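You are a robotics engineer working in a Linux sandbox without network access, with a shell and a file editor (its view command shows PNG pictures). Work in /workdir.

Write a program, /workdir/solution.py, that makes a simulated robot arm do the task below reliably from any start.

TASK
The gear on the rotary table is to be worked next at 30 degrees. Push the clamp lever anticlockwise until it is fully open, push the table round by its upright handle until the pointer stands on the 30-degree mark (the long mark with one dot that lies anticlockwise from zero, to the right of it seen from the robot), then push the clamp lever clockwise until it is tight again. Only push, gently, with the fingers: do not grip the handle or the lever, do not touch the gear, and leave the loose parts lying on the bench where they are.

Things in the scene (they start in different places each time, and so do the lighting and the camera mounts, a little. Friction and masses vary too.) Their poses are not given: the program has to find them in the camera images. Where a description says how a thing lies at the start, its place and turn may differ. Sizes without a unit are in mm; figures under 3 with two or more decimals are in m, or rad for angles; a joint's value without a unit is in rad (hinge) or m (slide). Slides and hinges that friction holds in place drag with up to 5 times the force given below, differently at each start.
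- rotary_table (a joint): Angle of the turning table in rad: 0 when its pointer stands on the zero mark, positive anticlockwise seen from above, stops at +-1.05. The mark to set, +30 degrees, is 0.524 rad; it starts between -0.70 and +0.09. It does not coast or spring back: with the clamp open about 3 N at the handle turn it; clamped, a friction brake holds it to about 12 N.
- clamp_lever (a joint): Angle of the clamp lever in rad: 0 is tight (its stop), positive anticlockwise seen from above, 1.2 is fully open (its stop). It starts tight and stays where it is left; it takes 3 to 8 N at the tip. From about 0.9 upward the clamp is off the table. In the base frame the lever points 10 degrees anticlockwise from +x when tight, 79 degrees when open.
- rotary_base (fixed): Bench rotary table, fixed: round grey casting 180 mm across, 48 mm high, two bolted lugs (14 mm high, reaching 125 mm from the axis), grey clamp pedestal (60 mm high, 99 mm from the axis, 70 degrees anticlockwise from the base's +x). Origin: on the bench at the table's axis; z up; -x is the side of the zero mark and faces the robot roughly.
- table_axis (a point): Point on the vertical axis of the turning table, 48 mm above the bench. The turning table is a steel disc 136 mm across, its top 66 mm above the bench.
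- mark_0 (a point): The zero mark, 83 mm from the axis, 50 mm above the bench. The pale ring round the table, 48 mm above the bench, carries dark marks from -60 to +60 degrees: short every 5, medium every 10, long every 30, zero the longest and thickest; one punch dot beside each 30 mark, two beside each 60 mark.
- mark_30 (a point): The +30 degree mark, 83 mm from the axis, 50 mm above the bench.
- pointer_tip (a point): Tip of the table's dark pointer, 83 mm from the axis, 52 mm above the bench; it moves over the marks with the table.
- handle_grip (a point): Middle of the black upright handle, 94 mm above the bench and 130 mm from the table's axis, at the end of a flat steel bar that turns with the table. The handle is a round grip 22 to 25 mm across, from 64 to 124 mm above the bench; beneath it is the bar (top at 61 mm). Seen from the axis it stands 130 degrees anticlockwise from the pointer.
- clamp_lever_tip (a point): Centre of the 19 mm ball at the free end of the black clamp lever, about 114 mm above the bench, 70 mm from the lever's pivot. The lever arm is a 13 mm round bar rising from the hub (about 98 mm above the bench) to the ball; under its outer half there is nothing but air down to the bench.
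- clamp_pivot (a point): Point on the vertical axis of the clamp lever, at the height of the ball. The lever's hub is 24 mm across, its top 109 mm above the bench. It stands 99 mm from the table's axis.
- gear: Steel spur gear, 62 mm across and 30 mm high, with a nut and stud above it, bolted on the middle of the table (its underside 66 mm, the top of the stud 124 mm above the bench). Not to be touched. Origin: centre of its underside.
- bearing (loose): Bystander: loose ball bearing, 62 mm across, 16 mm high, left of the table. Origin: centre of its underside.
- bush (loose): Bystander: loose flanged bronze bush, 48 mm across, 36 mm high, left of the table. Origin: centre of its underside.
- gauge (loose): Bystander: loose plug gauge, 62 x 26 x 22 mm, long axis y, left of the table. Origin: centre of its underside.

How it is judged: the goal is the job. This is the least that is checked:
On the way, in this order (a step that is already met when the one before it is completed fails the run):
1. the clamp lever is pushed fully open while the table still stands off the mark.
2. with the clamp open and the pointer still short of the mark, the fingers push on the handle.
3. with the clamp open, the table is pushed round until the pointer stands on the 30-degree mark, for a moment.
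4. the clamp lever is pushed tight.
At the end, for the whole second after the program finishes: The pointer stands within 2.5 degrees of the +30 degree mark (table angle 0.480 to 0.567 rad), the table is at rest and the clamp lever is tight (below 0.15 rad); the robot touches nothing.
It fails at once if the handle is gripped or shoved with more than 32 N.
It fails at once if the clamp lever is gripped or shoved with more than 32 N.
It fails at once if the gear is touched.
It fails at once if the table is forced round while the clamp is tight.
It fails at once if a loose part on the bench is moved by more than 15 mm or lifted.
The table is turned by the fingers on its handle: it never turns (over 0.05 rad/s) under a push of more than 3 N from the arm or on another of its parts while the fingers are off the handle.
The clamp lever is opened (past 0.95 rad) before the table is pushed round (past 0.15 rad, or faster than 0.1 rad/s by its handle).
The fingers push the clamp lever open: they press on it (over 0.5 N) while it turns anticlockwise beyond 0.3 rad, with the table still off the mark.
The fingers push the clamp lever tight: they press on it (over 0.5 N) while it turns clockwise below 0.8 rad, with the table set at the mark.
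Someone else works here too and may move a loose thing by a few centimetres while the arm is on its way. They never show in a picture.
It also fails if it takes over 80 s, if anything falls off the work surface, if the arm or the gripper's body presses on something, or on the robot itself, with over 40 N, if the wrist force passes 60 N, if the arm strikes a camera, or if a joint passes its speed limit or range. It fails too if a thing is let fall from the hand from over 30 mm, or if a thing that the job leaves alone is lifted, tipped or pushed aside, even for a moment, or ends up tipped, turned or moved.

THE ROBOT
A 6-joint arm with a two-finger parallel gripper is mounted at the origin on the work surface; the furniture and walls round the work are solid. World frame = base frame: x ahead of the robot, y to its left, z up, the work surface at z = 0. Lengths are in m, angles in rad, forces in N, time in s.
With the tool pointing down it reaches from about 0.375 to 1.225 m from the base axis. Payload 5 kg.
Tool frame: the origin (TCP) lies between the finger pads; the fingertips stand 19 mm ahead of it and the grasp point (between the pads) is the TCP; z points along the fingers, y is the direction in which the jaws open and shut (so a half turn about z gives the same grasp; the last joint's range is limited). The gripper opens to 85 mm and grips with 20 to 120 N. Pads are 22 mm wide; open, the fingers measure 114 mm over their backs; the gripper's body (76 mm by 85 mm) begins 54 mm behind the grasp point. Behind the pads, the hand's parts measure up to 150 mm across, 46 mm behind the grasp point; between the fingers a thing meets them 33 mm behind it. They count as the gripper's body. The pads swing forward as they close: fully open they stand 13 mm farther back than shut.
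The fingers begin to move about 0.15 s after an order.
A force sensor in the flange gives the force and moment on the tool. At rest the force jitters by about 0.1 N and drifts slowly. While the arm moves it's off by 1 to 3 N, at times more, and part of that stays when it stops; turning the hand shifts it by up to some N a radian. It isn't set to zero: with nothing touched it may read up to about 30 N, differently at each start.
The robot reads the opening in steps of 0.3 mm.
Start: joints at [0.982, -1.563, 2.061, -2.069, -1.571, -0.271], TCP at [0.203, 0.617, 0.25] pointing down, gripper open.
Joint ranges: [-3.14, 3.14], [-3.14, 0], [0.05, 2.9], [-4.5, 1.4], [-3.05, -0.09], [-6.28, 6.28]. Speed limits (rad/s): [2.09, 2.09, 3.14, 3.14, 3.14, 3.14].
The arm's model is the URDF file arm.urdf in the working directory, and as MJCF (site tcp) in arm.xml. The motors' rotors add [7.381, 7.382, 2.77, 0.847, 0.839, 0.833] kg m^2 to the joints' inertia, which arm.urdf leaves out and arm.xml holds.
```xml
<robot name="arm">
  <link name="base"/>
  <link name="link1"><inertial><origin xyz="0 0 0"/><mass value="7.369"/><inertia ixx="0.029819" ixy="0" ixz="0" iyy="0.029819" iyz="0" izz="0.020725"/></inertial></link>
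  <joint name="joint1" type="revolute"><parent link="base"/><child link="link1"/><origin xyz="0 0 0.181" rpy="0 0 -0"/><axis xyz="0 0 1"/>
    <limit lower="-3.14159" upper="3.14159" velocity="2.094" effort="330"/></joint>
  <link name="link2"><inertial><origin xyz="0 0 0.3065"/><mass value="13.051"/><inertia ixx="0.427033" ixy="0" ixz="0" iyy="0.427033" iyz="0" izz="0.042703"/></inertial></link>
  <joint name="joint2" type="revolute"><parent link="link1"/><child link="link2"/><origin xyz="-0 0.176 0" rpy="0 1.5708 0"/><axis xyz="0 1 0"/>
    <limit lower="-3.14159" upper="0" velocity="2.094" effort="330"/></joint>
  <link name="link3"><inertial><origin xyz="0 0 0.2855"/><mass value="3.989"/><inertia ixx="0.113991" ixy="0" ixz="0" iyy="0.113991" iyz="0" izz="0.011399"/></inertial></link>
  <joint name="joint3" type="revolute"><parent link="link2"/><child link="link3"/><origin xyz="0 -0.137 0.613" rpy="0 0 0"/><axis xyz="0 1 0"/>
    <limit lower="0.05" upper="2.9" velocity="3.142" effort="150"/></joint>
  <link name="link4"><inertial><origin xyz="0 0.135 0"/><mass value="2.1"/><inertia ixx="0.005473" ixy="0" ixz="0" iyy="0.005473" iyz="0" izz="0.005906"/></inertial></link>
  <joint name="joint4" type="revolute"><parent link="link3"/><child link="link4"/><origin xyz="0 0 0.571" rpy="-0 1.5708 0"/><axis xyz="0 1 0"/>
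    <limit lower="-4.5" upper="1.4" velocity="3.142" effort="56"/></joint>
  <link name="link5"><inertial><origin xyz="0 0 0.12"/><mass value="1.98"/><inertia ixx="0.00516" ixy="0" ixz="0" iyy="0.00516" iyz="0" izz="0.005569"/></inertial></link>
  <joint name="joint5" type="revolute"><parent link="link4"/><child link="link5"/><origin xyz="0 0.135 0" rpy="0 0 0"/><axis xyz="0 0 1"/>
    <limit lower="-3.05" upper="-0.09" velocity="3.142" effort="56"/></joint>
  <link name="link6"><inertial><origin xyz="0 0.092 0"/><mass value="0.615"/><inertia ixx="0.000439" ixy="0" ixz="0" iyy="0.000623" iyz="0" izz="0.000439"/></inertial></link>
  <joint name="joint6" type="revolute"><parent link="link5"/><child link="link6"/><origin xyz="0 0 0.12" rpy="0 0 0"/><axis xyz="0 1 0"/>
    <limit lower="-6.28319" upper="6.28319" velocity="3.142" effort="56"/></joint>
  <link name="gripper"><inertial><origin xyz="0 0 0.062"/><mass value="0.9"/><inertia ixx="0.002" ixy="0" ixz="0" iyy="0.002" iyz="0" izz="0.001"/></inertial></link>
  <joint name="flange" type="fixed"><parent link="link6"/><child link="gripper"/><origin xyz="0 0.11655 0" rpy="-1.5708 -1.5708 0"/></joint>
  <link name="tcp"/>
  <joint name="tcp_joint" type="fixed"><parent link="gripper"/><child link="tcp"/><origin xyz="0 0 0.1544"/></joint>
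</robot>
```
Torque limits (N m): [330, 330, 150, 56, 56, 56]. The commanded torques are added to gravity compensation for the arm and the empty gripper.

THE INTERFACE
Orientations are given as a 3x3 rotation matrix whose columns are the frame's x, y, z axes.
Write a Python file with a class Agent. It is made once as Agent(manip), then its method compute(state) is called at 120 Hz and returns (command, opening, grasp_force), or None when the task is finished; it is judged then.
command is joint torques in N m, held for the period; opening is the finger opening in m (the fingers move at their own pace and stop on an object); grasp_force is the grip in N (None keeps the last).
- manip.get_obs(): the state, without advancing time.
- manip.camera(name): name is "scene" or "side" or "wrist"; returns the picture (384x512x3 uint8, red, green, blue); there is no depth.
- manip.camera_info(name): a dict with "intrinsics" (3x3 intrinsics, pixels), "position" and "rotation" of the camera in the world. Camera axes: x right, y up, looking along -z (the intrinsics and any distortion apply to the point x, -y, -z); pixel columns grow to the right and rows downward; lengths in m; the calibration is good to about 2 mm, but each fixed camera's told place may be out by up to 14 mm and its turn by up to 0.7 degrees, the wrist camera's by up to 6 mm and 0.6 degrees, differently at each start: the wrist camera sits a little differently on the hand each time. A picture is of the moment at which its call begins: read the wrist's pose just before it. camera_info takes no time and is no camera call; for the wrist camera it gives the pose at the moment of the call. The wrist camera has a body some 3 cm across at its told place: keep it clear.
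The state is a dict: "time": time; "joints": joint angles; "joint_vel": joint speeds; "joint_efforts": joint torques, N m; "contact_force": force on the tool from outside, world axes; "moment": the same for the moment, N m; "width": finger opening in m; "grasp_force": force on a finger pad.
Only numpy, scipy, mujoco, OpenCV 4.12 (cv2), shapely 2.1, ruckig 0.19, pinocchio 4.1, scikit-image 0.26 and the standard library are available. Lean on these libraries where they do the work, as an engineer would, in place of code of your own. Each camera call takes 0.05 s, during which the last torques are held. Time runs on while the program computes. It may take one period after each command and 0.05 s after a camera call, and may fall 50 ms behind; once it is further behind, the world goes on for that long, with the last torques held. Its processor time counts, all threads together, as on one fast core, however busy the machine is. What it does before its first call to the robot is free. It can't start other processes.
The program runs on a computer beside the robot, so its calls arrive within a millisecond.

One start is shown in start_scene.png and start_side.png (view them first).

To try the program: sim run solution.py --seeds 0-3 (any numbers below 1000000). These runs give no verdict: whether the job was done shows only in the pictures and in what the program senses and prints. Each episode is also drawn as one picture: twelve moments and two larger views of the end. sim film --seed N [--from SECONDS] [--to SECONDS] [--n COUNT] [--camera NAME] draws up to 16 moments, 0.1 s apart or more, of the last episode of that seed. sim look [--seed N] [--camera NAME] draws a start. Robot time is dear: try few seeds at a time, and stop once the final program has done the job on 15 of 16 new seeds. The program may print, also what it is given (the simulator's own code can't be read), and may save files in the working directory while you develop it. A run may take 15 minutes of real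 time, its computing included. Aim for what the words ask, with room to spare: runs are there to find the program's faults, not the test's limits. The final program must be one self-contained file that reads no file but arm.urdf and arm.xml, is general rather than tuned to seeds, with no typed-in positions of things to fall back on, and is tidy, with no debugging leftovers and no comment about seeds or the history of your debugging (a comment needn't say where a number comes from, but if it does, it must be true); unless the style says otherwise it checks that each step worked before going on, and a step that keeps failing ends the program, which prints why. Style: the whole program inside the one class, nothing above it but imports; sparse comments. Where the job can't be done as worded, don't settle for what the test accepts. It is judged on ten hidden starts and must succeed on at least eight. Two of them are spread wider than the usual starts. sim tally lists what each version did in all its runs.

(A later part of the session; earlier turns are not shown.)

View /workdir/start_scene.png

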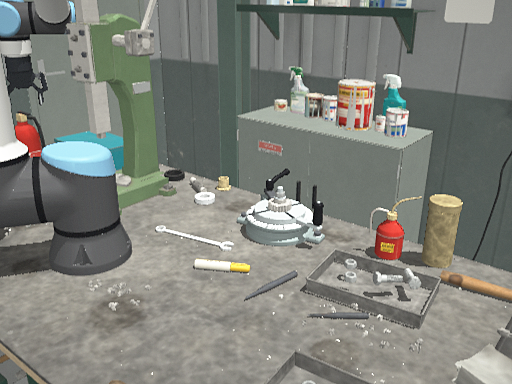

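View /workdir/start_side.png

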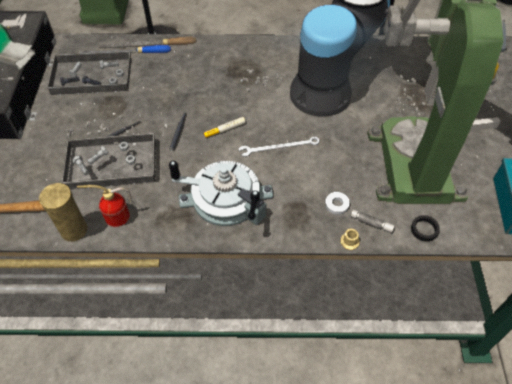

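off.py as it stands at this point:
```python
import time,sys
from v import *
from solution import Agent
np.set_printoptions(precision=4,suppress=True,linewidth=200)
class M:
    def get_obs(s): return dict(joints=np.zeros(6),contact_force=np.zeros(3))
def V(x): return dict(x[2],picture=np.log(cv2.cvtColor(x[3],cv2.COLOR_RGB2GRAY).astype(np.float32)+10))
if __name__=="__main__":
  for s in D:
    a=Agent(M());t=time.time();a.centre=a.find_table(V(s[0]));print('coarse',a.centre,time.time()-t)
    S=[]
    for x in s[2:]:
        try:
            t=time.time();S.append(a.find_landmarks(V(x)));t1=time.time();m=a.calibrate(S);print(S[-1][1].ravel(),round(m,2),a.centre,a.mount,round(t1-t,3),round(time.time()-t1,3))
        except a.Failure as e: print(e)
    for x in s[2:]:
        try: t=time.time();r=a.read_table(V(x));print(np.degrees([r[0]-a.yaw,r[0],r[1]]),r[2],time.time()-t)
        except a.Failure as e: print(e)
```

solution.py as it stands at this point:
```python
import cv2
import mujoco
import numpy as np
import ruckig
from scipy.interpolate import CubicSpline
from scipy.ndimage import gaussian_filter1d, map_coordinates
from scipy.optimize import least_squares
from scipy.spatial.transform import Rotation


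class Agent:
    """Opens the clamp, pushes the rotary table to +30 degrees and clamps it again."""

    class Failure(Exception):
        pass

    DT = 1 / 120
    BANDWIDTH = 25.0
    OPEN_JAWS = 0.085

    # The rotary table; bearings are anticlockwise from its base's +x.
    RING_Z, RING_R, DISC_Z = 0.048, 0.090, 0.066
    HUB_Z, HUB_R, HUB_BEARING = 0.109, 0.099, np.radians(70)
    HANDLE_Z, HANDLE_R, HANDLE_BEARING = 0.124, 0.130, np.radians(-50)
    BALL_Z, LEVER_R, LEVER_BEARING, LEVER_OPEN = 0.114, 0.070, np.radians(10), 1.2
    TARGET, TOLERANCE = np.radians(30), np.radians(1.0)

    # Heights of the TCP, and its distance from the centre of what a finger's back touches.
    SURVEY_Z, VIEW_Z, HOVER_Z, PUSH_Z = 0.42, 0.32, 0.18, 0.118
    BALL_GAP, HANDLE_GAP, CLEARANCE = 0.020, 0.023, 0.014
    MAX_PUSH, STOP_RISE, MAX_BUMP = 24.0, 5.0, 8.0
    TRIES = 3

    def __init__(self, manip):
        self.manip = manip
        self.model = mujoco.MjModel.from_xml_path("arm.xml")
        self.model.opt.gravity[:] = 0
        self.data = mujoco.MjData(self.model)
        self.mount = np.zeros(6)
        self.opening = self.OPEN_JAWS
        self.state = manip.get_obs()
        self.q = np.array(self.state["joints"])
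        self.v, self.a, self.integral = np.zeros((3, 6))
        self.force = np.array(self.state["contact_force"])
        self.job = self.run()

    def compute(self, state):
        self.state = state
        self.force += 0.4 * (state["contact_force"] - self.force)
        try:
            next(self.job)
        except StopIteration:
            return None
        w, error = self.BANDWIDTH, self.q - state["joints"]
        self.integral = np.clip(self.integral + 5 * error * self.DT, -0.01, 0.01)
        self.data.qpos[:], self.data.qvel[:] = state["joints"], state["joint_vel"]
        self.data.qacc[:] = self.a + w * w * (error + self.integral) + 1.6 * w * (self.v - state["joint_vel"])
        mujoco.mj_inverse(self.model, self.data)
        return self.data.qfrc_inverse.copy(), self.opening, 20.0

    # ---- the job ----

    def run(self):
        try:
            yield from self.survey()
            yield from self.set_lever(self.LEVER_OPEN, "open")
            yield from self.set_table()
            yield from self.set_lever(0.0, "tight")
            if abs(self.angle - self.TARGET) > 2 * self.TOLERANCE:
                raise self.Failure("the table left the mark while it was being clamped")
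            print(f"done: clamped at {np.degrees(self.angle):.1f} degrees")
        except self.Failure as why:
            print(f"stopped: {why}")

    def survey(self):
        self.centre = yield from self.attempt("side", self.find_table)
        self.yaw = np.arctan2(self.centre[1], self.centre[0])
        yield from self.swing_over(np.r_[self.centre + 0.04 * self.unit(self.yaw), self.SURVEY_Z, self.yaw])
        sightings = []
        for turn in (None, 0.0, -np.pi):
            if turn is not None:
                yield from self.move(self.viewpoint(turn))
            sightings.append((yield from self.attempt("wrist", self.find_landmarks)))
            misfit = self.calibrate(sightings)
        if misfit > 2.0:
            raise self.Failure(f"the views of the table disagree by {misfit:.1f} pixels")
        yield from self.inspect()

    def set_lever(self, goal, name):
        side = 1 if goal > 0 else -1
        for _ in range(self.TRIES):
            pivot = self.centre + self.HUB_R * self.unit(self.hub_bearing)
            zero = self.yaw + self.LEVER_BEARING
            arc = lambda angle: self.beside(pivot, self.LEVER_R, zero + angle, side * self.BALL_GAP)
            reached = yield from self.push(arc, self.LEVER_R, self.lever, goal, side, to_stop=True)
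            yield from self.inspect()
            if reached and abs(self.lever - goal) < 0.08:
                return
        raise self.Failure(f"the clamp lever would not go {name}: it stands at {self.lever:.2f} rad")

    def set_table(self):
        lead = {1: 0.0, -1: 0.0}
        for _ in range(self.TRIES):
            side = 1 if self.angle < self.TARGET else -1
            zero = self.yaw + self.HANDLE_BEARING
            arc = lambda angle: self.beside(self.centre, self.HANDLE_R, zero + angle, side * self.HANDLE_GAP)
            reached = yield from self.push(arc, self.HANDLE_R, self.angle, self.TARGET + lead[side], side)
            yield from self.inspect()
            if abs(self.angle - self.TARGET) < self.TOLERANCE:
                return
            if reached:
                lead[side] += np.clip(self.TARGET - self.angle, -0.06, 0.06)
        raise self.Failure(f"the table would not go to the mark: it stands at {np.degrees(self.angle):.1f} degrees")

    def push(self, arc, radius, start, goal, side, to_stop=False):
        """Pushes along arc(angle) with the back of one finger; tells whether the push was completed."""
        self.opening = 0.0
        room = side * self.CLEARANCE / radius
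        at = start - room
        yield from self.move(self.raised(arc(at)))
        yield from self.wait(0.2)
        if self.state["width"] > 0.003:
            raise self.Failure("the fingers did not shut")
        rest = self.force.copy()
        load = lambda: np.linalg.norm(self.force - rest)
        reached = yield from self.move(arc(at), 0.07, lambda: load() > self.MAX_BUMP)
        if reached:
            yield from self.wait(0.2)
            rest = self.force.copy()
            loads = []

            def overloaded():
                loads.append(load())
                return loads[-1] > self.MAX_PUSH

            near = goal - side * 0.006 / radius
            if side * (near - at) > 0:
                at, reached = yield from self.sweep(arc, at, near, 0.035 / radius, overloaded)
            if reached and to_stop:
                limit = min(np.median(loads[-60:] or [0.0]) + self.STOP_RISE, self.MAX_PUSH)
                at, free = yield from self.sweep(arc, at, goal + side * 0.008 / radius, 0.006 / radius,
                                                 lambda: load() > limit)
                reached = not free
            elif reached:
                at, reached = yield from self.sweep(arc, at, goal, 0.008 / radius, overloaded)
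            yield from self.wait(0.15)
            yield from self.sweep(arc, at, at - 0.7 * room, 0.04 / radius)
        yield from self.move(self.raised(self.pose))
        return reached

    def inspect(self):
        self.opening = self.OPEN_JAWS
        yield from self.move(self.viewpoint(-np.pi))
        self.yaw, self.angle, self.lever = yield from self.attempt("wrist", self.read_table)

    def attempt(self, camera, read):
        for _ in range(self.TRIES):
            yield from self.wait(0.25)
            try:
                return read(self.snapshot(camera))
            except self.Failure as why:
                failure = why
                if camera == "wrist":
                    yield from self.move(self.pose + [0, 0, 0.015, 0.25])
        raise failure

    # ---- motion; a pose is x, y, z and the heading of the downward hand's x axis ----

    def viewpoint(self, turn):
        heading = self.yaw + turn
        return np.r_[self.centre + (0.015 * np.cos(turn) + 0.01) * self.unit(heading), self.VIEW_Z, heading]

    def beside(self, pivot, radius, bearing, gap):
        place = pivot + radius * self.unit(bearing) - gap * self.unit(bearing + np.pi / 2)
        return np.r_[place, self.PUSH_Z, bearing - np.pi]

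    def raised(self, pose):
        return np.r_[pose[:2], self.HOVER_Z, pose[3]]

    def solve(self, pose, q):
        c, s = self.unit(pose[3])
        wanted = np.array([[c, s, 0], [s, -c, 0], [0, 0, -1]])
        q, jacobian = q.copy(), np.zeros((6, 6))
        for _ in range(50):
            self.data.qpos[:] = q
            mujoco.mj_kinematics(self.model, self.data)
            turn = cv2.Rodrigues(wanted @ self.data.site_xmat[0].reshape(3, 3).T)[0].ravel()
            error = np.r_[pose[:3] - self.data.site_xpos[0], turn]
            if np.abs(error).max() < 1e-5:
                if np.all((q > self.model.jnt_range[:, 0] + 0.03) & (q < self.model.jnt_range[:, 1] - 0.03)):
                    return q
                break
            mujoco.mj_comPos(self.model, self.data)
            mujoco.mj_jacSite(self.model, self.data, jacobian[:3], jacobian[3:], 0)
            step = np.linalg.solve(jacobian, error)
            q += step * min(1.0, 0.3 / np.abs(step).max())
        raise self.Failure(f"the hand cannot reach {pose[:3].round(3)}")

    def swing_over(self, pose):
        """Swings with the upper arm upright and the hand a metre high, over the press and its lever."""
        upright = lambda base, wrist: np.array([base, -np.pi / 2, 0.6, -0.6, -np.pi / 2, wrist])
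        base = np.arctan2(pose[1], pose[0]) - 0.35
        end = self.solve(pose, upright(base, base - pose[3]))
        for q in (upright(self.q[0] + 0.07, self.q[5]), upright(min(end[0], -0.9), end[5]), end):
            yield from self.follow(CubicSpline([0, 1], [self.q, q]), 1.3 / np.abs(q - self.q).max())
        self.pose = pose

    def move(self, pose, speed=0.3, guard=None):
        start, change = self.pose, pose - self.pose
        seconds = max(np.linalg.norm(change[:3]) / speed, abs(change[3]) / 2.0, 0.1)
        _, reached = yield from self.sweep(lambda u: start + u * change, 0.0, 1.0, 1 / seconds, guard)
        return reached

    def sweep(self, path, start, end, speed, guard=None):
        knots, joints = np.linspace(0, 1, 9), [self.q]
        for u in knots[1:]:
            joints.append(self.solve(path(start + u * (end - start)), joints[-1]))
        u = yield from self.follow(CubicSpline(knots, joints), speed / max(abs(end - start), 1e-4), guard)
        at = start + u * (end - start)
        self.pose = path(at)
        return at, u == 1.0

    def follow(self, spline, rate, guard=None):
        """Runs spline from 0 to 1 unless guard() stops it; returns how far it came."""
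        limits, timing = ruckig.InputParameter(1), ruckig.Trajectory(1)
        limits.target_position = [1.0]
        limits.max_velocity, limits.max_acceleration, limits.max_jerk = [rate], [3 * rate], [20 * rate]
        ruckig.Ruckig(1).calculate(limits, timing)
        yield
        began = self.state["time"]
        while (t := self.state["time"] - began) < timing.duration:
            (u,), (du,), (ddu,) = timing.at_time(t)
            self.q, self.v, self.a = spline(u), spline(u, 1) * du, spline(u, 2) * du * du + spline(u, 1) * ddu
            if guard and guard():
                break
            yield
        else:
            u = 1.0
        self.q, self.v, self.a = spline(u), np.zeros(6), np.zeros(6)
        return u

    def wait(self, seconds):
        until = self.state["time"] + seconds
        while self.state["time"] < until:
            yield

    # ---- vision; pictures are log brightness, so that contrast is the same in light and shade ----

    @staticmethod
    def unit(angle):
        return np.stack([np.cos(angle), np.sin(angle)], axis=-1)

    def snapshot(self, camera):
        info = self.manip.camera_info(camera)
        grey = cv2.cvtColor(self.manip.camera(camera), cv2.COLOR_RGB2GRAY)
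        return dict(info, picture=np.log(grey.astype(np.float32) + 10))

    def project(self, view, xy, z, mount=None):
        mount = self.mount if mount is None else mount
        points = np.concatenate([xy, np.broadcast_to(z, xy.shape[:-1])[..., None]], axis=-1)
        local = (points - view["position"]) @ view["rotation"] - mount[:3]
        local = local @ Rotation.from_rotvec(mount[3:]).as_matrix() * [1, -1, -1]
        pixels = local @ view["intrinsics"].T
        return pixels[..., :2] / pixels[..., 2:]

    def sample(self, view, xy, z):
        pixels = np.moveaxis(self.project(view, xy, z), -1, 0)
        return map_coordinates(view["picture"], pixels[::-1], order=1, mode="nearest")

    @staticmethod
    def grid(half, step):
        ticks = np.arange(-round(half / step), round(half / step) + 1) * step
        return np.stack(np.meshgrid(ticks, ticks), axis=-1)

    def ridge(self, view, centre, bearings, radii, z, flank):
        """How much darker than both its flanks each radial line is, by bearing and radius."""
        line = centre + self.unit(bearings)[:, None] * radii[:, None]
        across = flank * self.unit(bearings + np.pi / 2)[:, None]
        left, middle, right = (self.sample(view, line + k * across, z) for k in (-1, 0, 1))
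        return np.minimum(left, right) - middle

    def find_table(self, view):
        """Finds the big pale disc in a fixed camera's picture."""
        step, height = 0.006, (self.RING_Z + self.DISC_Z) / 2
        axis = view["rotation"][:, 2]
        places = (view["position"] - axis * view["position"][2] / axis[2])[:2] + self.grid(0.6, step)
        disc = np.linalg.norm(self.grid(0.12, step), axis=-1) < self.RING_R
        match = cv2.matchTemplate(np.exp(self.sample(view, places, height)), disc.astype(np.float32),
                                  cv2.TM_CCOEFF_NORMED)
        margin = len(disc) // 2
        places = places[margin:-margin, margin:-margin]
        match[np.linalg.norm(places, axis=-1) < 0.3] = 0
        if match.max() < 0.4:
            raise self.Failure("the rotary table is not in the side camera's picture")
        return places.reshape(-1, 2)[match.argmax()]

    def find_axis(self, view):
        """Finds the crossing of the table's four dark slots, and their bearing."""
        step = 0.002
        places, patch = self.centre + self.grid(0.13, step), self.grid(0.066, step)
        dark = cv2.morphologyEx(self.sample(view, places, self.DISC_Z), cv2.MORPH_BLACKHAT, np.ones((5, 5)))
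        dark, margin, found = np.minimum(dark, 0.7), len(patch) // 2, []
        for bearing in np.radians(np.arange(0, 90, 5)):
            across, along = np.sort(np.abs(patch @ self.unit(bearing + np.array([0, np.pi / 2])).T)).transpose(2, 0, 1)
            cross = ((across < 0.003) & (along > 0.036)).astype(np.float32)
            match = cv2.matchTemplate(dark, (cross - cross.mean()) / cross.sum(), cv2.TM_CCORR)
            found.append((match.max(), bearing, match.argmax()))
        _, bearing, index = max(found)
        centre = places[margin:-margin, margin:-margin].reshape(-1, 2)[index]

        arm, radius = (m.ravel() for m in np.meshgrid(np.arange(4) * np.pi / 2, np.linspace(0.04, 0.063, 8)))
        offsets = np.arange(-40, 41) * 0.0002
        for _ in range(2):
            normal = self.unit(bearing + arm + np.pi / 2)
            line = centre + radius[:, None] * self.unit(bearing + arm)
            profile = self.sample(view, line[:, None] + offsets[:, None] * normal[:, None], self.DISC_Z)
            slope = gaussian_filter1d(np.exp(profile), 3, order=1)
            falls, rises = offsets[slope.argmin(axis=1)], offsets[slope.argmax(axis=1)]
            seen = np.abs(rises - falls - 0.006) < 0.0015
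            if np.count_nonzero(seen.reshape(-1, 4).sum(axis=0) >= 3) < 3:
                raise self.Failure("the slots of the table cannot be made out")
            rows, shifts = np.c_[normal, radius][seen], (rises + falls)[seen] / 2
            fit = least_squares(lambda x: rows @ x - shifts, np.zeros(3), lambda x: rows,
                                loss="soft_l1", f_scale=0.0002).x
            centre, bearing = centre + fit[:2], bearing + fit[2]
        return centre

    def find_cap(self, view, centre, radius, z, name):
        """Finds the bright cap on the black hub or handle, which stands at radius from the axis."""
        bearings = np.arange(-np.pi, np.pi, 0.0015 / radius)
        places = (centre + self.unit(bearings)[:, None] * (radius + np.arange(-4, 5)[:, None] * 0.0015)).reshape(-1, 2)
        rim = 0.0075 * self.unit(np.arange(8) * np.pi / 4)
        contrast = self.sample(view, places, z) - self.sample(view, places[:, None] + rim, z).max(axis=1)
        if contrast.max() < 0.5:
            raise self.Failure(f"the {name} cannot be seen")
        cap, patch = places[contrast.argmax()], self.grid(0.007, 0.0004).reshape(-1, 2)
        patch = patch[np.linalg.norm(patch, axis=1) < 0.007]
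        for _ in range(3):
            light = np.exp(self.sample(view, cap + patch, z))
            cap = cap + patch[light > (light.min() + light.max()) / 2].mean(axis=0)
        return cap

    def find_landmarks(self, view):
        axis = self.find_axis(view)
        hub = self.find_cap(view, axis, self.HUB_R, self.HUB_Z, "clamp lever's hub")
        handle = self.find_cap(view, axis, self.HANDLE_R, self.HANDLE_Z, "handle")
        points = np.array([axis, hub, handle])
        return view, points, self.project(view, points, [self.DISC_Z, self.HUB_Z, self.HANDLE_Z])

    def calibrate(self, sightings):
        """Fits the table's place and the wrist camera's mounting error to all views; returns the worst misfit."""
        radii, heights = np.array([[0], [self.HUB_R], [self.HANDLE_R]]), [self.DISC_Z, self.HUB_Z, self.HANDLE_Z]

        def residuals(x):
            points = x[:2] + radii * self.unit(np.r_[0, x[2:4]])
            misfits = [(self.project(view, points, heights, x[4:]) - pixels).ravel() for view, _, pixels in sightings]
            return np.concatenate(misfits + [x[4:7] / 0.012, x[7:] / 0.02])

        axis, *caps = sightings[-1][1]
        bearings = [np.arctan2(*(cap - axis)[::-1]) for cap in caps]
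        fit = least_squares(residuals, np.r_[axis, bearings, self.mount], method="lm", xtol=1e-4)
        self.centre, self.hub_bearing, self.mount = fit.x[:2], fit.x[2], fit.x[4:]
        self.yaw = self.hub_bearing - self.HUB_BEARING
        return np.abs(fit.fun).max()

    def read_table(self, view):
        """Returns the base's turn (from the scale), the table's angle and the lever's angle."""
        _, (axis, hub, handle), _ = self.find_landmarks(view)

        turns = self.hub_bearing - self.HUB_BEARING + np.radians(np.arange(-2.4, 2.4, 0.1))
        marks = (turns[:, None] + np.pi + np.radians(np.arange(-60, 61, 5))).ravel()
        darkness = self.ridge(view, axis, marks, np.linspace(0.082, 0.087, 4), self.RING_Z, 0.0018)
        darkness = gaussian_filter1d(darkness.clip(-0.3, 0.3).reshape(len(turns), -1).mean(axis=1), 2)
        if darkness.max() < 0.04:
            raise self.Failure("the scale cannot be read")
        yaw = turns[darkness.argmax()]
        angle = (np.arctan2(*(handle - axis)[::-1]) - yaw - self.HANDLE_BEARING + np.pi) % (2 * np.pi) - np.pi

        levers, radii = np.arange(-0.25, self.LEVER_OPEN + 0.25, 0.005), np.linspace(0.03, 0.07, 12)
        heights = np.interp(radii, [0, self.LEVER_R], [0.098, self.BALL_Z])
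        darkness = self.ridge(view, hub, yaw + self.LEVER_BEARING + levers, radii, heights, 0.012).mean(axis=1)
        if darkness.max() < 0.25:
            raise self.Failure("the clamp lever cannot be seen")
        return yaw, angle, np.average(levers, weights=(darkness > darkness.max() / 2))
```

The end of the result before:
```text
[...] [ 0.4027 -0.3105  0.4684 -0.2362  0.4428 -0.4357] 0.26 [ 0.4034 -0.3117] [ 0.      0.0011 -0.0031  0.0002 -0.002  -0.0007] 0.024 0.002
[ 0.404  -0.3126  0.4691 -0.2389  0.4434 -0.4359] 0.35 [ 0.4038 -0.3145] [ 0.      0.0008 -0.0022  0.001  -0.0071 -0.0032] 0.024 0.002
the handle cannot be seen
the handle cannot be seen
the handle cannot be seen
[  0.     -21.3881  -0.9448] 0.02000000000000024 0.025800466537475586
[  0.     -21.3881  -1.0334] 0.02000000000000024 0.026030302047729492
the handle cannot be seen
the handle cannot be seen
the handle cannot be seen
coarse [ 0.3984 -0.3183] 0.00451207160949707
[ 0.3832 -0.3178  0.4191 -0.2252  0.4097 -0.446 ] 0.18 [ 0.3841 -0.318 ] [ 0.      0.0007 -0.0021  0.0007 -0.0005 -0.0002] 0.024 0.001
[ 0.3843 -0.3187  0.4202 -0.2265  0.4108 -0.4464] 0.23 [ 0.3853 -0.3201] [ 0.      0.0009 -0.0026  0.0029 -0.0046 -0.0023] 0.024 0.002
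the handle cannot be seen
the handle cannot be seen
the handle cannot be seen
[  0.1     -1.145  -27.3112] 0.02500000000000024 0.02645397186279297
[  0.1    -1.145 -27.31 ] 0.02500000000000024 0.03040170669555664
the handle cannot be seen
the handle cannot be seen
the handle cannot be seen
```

```bash
cd /workdir; for s in $(seq 10 45); do f=$(sim look --seed $s --camera side | sed 's/picture: //'); mv $f d/side_$s.png; done
python3 - <<'E'
s=open('solution.py').read()
a=s.index('    def find_table');b=s.index('    def find_axis')
s=s[:a]+'''    def find_table(self, view):
        """Finds the pale ring in a fixed camera's picture: brighter inside its edge than outside, all round."""
        step, margin, axis = 0.004, 26, view["rotation"][:, 2]
        places = (view["position"] - axis * view["position"][2] / axis[2])[:2] + self.grid(0.6, step)
        plan = self.sample(view, places, self.RING_Z)
        places = places[margin:-margin, margin:-margin]

        def shifted(offset):
            column, row = np.round(offset / step).astype(int) + margin
            return plan[row:row + len(places), column:column + len(places)]

        edge = np.mean([np.clip(shifted((self.RING_R - 0.008) * way) - shifted((self.RING_R + 0.008) * way), -0.4, 0.4)
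                        for way in self.unit(np.arange(48) * np.pi / 24)], axis=0)
        if edge.max() < 0.18:
            raise self.Failure("the rotary table is not in the side camera's picture")
        return places.reshape(-1, 2)[edge.argmax()]

'''+s[b:]
open('solution.py','w').write(s)
E
cat > off2.py <<'E'
from off import *
import solution,re
src=open('solution.py').read().replace("        if edge.max() < 0.18:","        self.edge=edge\n        if edge.max() < 0.18:");ns={};exec(src,ns)
out=[]
for f in sorted(glob.glob('d/side_*')):
    im=cv2.imread(f);a=ns['Agent'](M());v=V((0,0,D[0][0][2],im[:,:,::-1].copy()));t=time.time();c=a.find_table(v);t=time.time()-t
    e=a.edge.copy();m=e.max();r,k=np.unravel_index(e.argmax(),e.shape);e[max(r-10,0):r+10,max(k-10,0):k+10]=0
    print(f,c,round(m,2),round(e.max(),2),round(t,3));u=a.project(v,c,.048).astype(int);cv2.circle(im,tuple(map(int,u)),3,(0,0,255),-1);out.append(im[110:290,100:400])
cv2.imwrite('m.png',np.vstack([np.hstack(out[i:i+6]) for i in range(0,36,6)]))
E
python3 off2.py; python3 off.py | sed -n 12,22p
```

View /workdir/m.png

```text
d/side_10.png [ 0.421  -0.3402] 0.36 0.17 0.011
d/side_11.png [ 0.421  -0.2722] 0.32 0.18 0.009
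d/side_12.png [ 0.397  -0.2322] 0.37 0.2 0.009
d/side_13.png [ 0.429  -0.2122] 0.38 0.21 0.01
d/side_14.png [ 0.409  -0.3322] 0.36 0.18 0.009
d/side_15.png [ 0.409  -0.2962] 0.36 0.16 0.009
d/side_16.png [ 0.425  -0.2682] 0.35 0.19 0.016
d/side_17.png [ 0.461  -0.3082] 0.38 0.16 0.015
d/side_18.png [ 0.433  -0.1762] 0.36 0.17 0.015
d/side_19.png [ 0.413  -0.2722] 0.37 0.16 0.014
d/side_20.png [ 0.361  -0.3442] 0.33 0.18 0.014
d/side_21.png [ 0.429  -0.3282] 0.3 0.17 0.014
d/side_22.png [ 0.441  -0.3522] 0.35 0.17 0.015
d/side_23.png [ 0.433  -0.2882] 0.36 0.18 0.015
d/side_24.png [ 0.453  -0.2362] 0.36 0.2 0.015
d/side_25.png [ 0.397  -0.3082] 0.34 0.23 0.015
d/side_26.png [ 0.449  -0.3202] 0.37 0.18 0.014
d/side_27.png [ 0.409  -0.2842] 0.35 0.18 0.014
d/side_28.png [ 0.409  -0.2802] 0.39 0.22 0.015
d/side_29.png [ 0.401  -0.1842] 0.37 0.17 0.015
d/side_30.png [ 0.405  -0.2962] 0.36 0.17 0.015
d/side_31.png [ 0.445  -0.3082] 0.36 0.21 0.015
d/side_32.png [ 0.373  -0.2762] 0.37 0.16 0.015
d/side_33.png [ 0.405  -0.2682] 0.36 0.18 0.014
d/side_34.png [ 0.421  -0.2282] 0.38 0.16 0.014
d/side_35.png [ 0.369  -0.3162] 0.36 0.17 0.014
d/side_36.png [ 0.421  -0.2922] 0.36 0.21 0.013
d/side_37.png [ 0.421  -0.2162] 0.37 0.22 0.014
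d/side_38.png [ 0.401  -0.2882] 0.37 0.2 0.009
d/side_39.png [ 0.413  -0.2482] 0.37 0.19 0.007
d/side_40.png [ 0.421  -0.2522] 0.36 0.18 0.007
d/side_41.png [ 0.441  -0.2562] 0.36 0.15 0.007
d/side_42.png [ 0.449  -0.2802] 0.36 0.19 0.007
d/side_43.png [ 0.385  -0.3562] 0.35 0.21 0.008
d/side_44.png [ 0.389  -0.2962] 0.35 0.21 0.007
d/side_45.png [ 0.449  -0.2722] 0.34 0.17 0.008
coarse [ 0.4462 -0.1886] 0.009700775146484375
[ 0.4218 -0.1998  0.4476 -0.1041  0.5193 -0.2851] 0.13 [ 0.4211 -0.1989] [-0.     -0.0001  0.0003 -0.0011  0.0012  0.0004] 0.024 0.001
the clamp lever's hub cannot be seen
the clamp lever's hub cannot be seen
[ 0.4309 -0.1954  0.4568 -0.0994  0.5287 -0.2815] 0.26 [ 0.4262 -0.197 ] [-0.0006  0.0031  0.0013  0.0023  0.0039  0.0011] 0.024 0.002
the clamp lever's hub cannot be seen
[0.1    5.0292 3.6592] 0.007500000000000229 0.02537369728088379
the clamp lever's hub cannot be seen
the clamp lever's hub cannot be seen
[0.     4.9292 3.7777] -0.004999999999999782 0.02562713623046875
the clamp lever's hub cannot be seen
```

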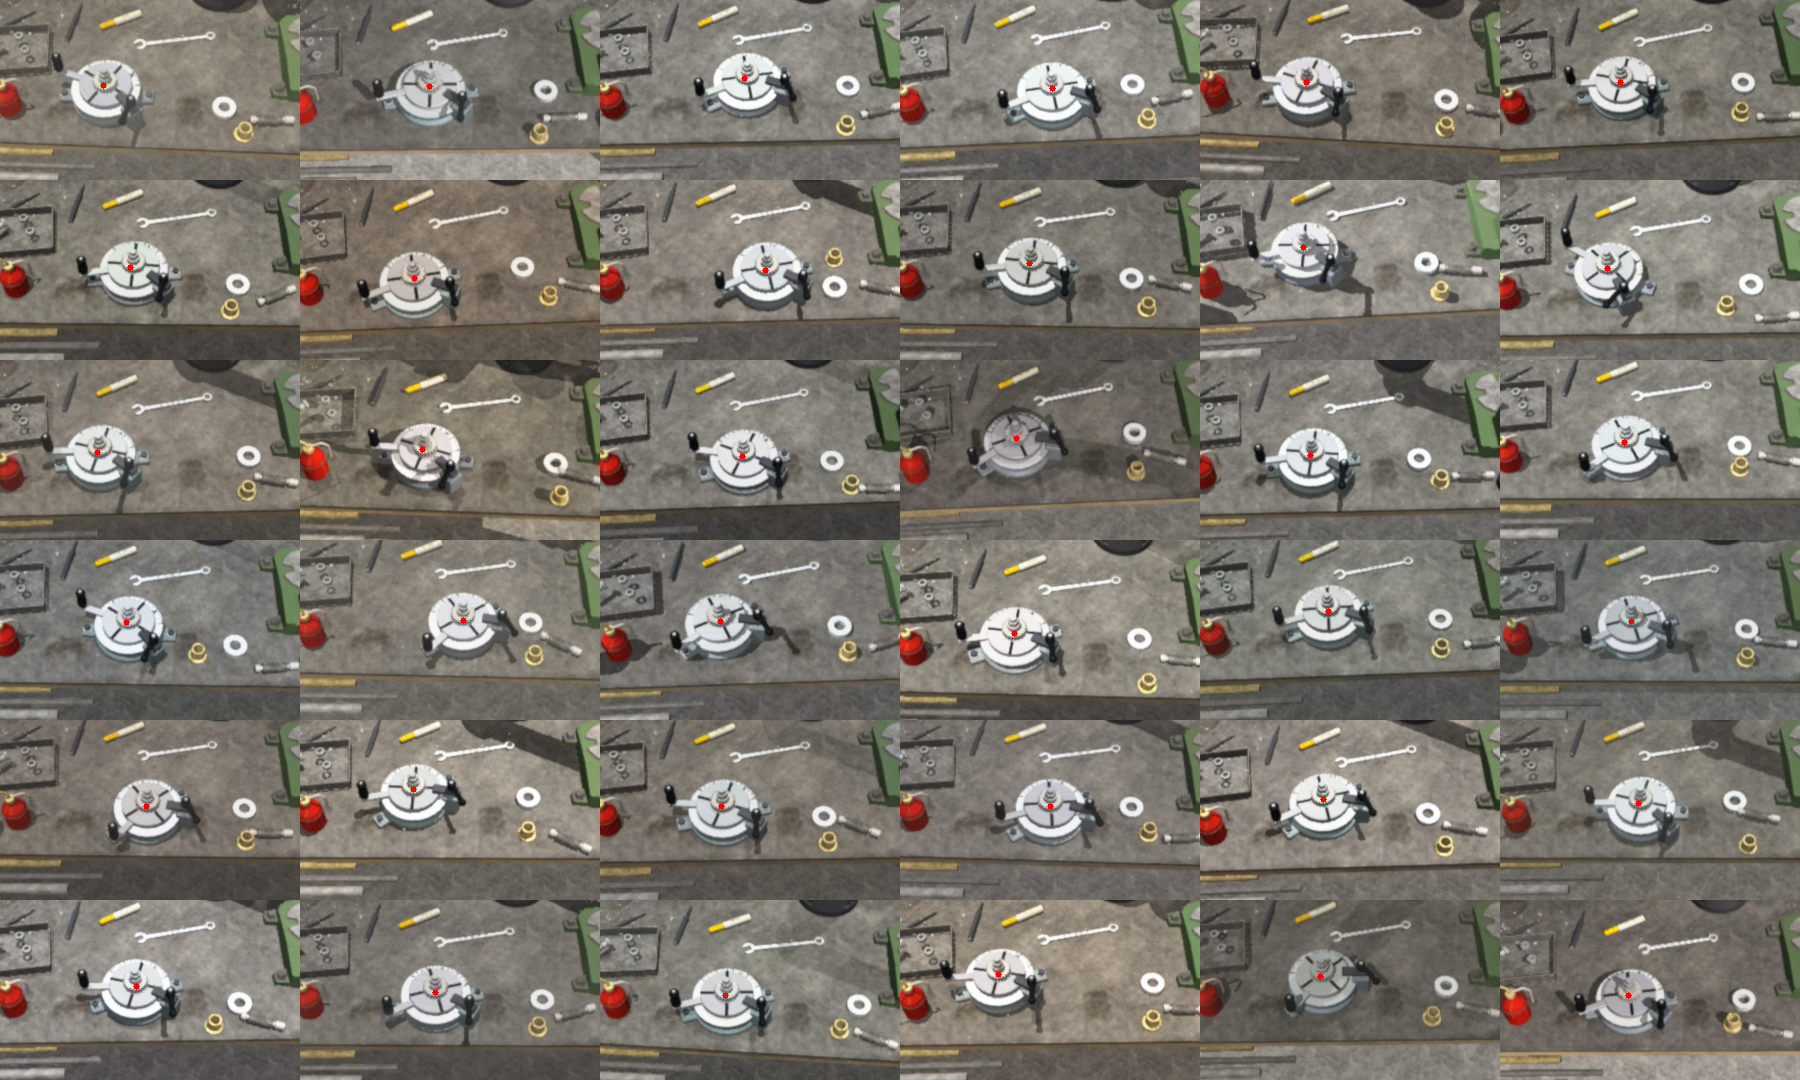

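```bash
cd /workdir; cat > wrap.txt <<'E'

import pickle,time
Base=Agent
class Agent(Base):
    def __init__(s,m):
        s.log=[];s.views=[];s.sweeps=[];super().__init__(m)
    def compute(s,st):
        r=super().compute(st)
        s.log.append(np.r_[st["time"],st["joints"],s.q,st["contact_force"],st["width"],st["grasp_force"]])
        if r is None: pickle.dump((s.log,s.views,s.sweeps,s.mount,s.centre,getattr(s,'hub_bearing',0)),open(f"/workdir/d/r_{s.centre[0]:.4f}_{s.centre[1]:.4f}.pkl","wb"))
        return r
    def snapshot(s,c):
        v=super().snapshot(c);s.views.append(v);return v
    def calibrate(s,x):
        m=super().calibrate(x)
        if len(x)==3:print("cal",round(m,2),s.centre.round(4),s.mount.round(4))
        return m
    def attempt(s,c,read):
        def r(v):
            try:return read(v)
            except s.Failure as e: print("RETRY",e);raise
        return (yield from super().attempt(c,r))
    def read_table(s,v):
        r=super().read_table(v);print(f"t={s.state['time']:.1f} yaw {np.degrees(r[0]):.2f} (hub {np.degrees(s.hub_bearing)-70:.2f}) angle {np.degrees(r[1]):.2f} lever {r[2]:.3f}");return r
    def sweep(s,path,a,b,sp,guard=None):
        t=s.state["time"];r=yield from super().sweep(path,a,b,sp,guard)
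        s.sweeps.append((t,s.state["time"],a,b,r))
        if not r[1]:print(f"  stopped at {r[0]:.3f} of {a:.3f}->{b:.3f}")
        return r
E
cat solution.py wrap.txt > dbg.py; sim run dbg.py --seeds 0
cat > pl.py <<'E'
import pickle,glob,os,sys,numpy as np,cv2
fs=sorted(glob.glob('d/r_*'),key=os.path.getmtime)[-int(sys.argv[1]):]
rows=[]
for f in fs:
    l,v,sw,*_=pickle.load(open(f,'rb'));l=np.array(l);t=l[:,0];F=l[:,13:16]-l[np.searchsorted(t,12),13:16]
    im=np.full((300,1900,3),255,np.uint8);X=lambda t:((t-10)*45).astype(int)
    for k in range(-20,21,5):cv2.line(im,(0,150-7*k),(1900,150-7*k),(220,)*3)
    for s in sw:cv2.line(im,(int((s[0]-10)*45),0),(int((s[0]-10)*45),300),(200,)*3)
    for y,c in ((F[:,0],(0,0,255)),(F[:,1],(0,160,0)),(F[:,2],(255,0,0)),(np.linalg.norm(F,axis=1),(0,0,0))):cv2.polylines(im,[np.c_[X(t),(150-7*y).astype(int)].astype(np.int32)],False,c)
    cv2.putText(im,f,(0,290),0,.5,(0,0,0));rows.append(im);print(f,'max gap',np.diff(t).max().round(3),'track',abs(l[:,1:7]-l[:,7:13]).max().round(4))
cv2.imwrite('m.png',np.vstack(rows))
E
python3 pl.py 1
```

View /workdir/m.png

```text
seed 0: ran (49.72 s)
  peaks (forces smoothed over 0.04 s; joint_speed as a share of its limit): {'wrist_N': 13.38, 'joint_speed': 0.63}
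  printed:
    cal 0.35 [ 0.4068 -0.3116] [-0.0027  0.0033 -0.001   0.0021 -0.007  -0.0024]
    t=10.2 yaw -21.33 (hub -21.33) angle -1.05 lever 0.020
      stopped at 1.160 of 1.114->1.314
    t=20.1 yaw -21.33 (hub -21.33) angle -1.04 lever 1.200
    t=30.0 yaw -21.33 (hub -21.33) angle 31.40 lever 1.200
    t=38.0 yaw -21.43 (hub -21.33) angle 29.18 lever 1.203
      stopped at 0.021 of 0.086->-0.114
    t=48.4 yaw -21.33 (hub -21.33) angle 29.08 lever -0.005
    done: clamped at 29.1 degrees
seed 0 drawn, picture: /workdir/pics/film_7_0.png
1 run
d/r_0.4068_-0.3116.pkl max gap 0.058 track 0.0047
```

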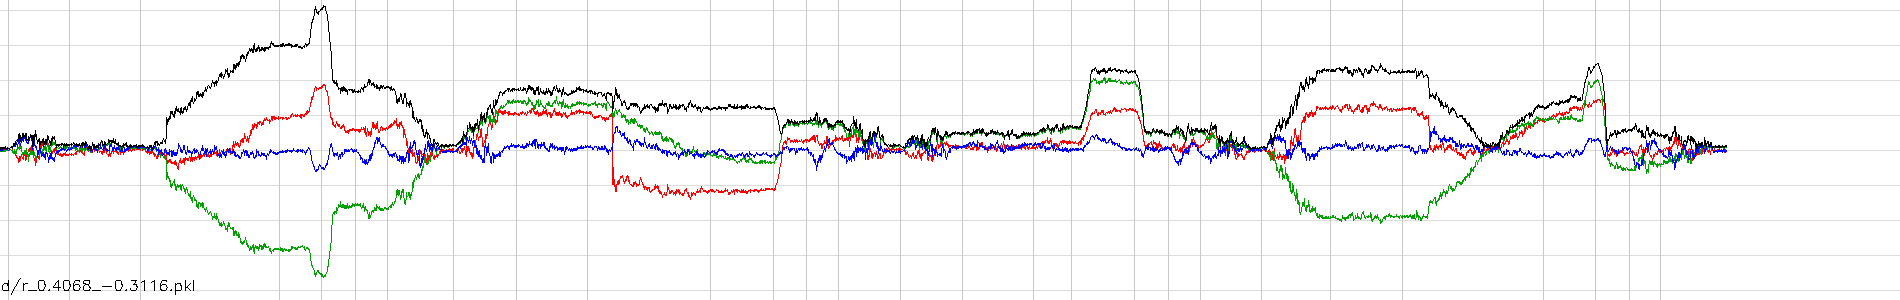

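```bash
cd /workdir; python3 - <<'E'
s=open('solution.py').read()
s=s.replace("= 0.020, 0.023, 0.014","= 0.0225, 0.0255, 0.012")
s=s.replace('''        self.force = np.array(self.state["contact_force"])
''','''        self.force = np.zeros(3)
''')
s=s.replace('''        self.force += 0.4 * (state["contact_force"] - self.force)
''','''        # The force sensor's offset turns with the hand, so forces are kept in the hand's axes.
        self.force += 0.4 * (state["contact_force"] @ self.hand(state["joints"])[1] - self.force)
''')
s=s.replace('''    def solve(self''','''    def hand(self, q):
        self.data.qpos[:] = q
        mujoco.mj_kinematics(self.model, self.data)
        return self.data.site_xpos[0], self.data.site_xmat[0].reshape(3, 3)

    def solve(self''')
s=s.replace('''            self.data.qpos[:] = q
            mujoco.mj_kinematics(self.model, self.data)
            turn = cv2.Rodrigues(wanted @ self.data.site_xmat[0].reshape(3, 3).T)[0].ravel()
            error = np.r_[pose[:3] - self.data.site_xpos[0], turn]
''','''            position, rotation = self.hand(q)
            error = np.r_[pose[:3] - position, Rotation.from_matrix(wanted @ rotation.T).as_rotvec()]
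''')
open('solution.py','w').write(s)
E
sed -i 's/st\["contact_force"\],st\["width"\]/s.force,st["width"]/' wrap.txt; sim film --seed 0 --from 13 --to 46 --n 12 --camera wrist
```

View /workdir/pics/film_7_0.png

```text
picture: /workdir/pics/part_1_0.png
```

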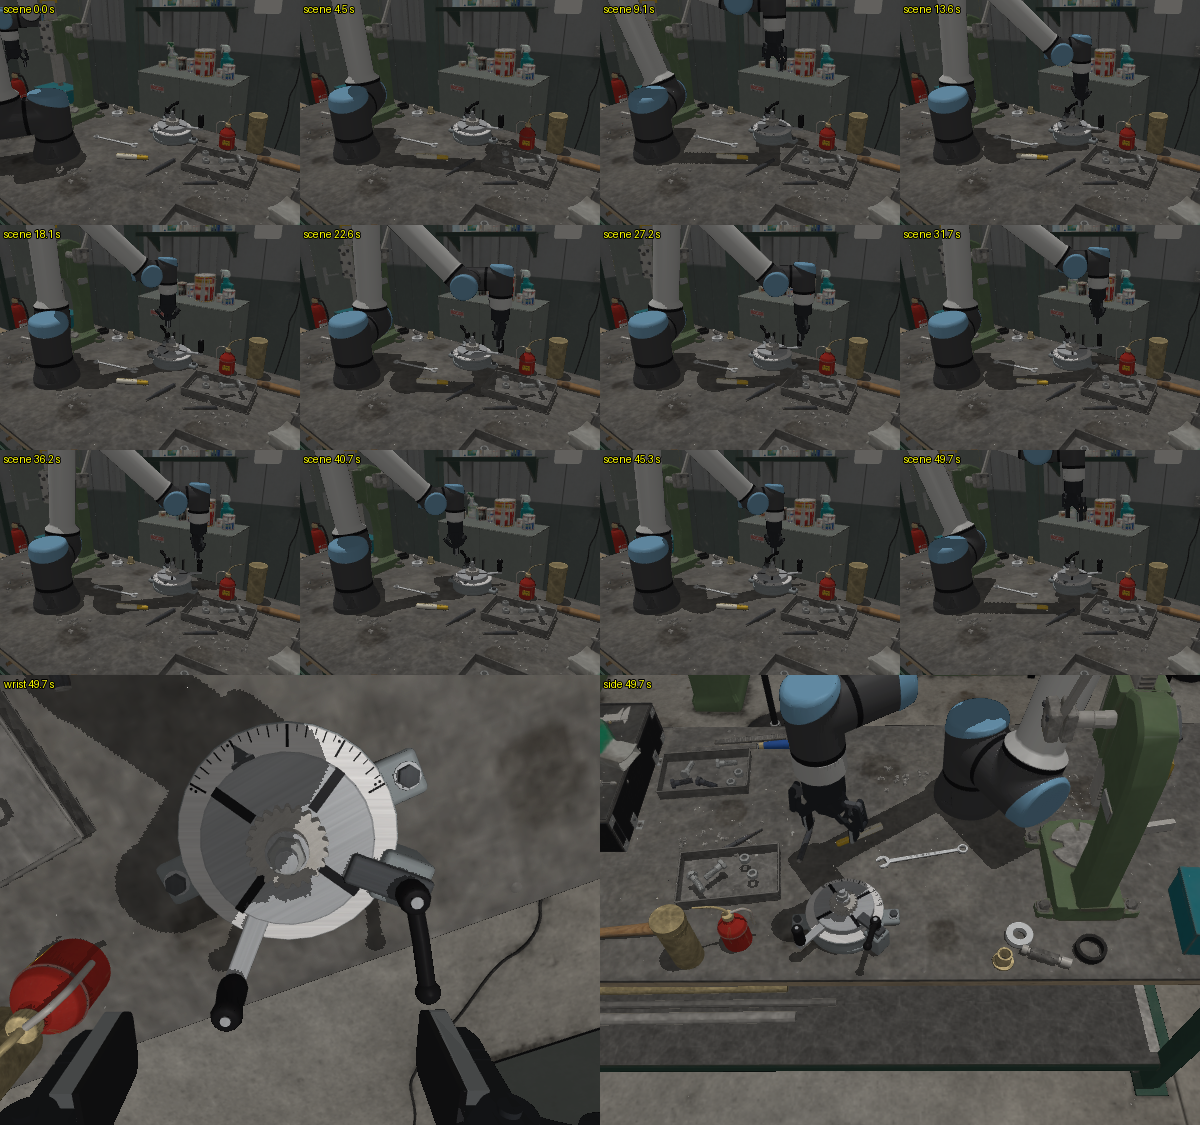

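```bash
cd /workdir; sed -i 's/(0.015 \* np.cos(turn) + 0.01)/(0.02 * np.cos(turn) + 0.005)/; s/= 0.42, 0.32, 0.18/= 0.42, 0.33, 0.18/' solution.py; cat solution.py wrap.txt > dbg.py; sim run dbg.py --seeds 18,21,25,29; python3 pl.py 4
```

View /workdir/m.png

```text
seed 18: ran (42.81 s)
  peaks (forces smoothed over 0.04 s; joint_speed as a share of its limit): {'wrist_N': 15.89, 'joint_speed': 0.63}
  printed:
    cal 0.37 [ 0.4396 -0.1485] [-0.0012  0.0045 -0.0033  0.     -0.0003 -0.0004]
    t=10.1 yaw -8.88 (hub -8.88) angle -6.74 lever 0.025
      stopped at 1.224 of 1.114->1.314
    t=20.7 yaw -8.88 (hub -8.88) angle -6.74 lever 1.195
    t=30.9 yaw -8.88 (hub -8.88) angle 29.87 lever 1.195
      stopped at -0.005 of 0.086->-0.114
    t=41.5 yaw -8.88 (hub -8.88) angle 29.88 lever -0.005
    done: clamped at 29.9 degrees
seed 21: ran (44.45 s)
  peaks (forces smoothed over 0.04 s; joint_speed as a share of its limit): {'wrist_N': 16.15, 'joint_speed': 0.63}
  printed:
    cal 0.21 [ 0.3969 -0.296 ] [-0.0001 -0.001  -0.0025 -0.0016  0.0043  0.0013]
    t=10.2 yaw -42.69 (hub -42.69) angle -29.99 lever 0.008
      stopped at 1.206 of 1.114->1.314
    t=20.6 yaw -42.69 (hub -42.69) angle -29.98 lever 1.205
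    t=32.4 yaw -42.69 (hub -42.69) angle 30.20 lever 1.205
      stopped at -0.019 of 0.086->-0.114
    t=43.1 yaw -42.69 (hub -42.69) angle 30.21 lever 0.000
    done: clamped at 30.2 degrees
seed 25: ran (43.23 s)
  peaks (forces smoothed over 0.04 s; joint_speed as a share of its limit): {'wrist_N': 14.45, 'joint_speed': 0.63}
  printed:
    cal 0.3 [ 0.3948 -0.2886] [ 0.0028  0.003  -0.0004 -0.0031 -0.0061 -0.0011]
    t=10.2 yaw 8.67 (hub 8.67) angle -13.03 lever 0.033
      stopped at 1.200 of 1.114->1.314
    t=20.5 yaw 8.67 (hub 8.67) angle -13.03 lever 1.233
    t=31.1 yaw 8.67 (hub 8.67) angle 30.34 lever 1.233
      stopped at -0.016 of 0.086->-0.114
    t=41.9 yaw 8.67 (hub 8.67) angle 30.37 lever 0.000
    done: clamped at 30.4 degrees
seed 29: stopped at 31.22 s: the arm or the gripper's body pressed on something with over 40 N (arm wrist1 on arbor_press_c4) (31.22 s)
  peaks (forces smoothed over 0.04 s; joint_speed as a share of its limit): {'wrist_N': 18.39, 'joint_speed': 0.63}
  printed:
    cal 0.34 [ 0.423  -0.1644] [-0.0009  0.004  -0.0021 -0.0009 -0.0025 -0.0011]
    t=10.1 yaw 12.11 (hub 12.21) angle -1.93 lever 0.015
      stopped at 1.196 of 1.114->1.314
    t=20.4 yaw 12.11 (hub 12.21) angle -1.93 lever 1.200
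    t=30.3 yaw 12.11 (hub 12.21) angle 30.48 lever 1.200
seed 18 drawn, picture: /workdir/pics/film_11_18.png
seed 21 drawn, picture: /workdir/pics/film_11_21.png
seed 25 drawn, picture: /workdir/pics/film_11_25.png
seed 29 drawn, picture: /workdir/pics/film_11_29.png
4 run
d/r_0.4068_-0.3116.pkl max gap 0.058 track 0.0047
d/r_0.4396_-0.1485.pkl max gap 0.058 track 0.0036
d/r_0.3969_-0.2960.pkl max gap 0.058 track 0.0052
d/r_0.3948_-0.2886.pkl max gap 0.058 track 0.004
```

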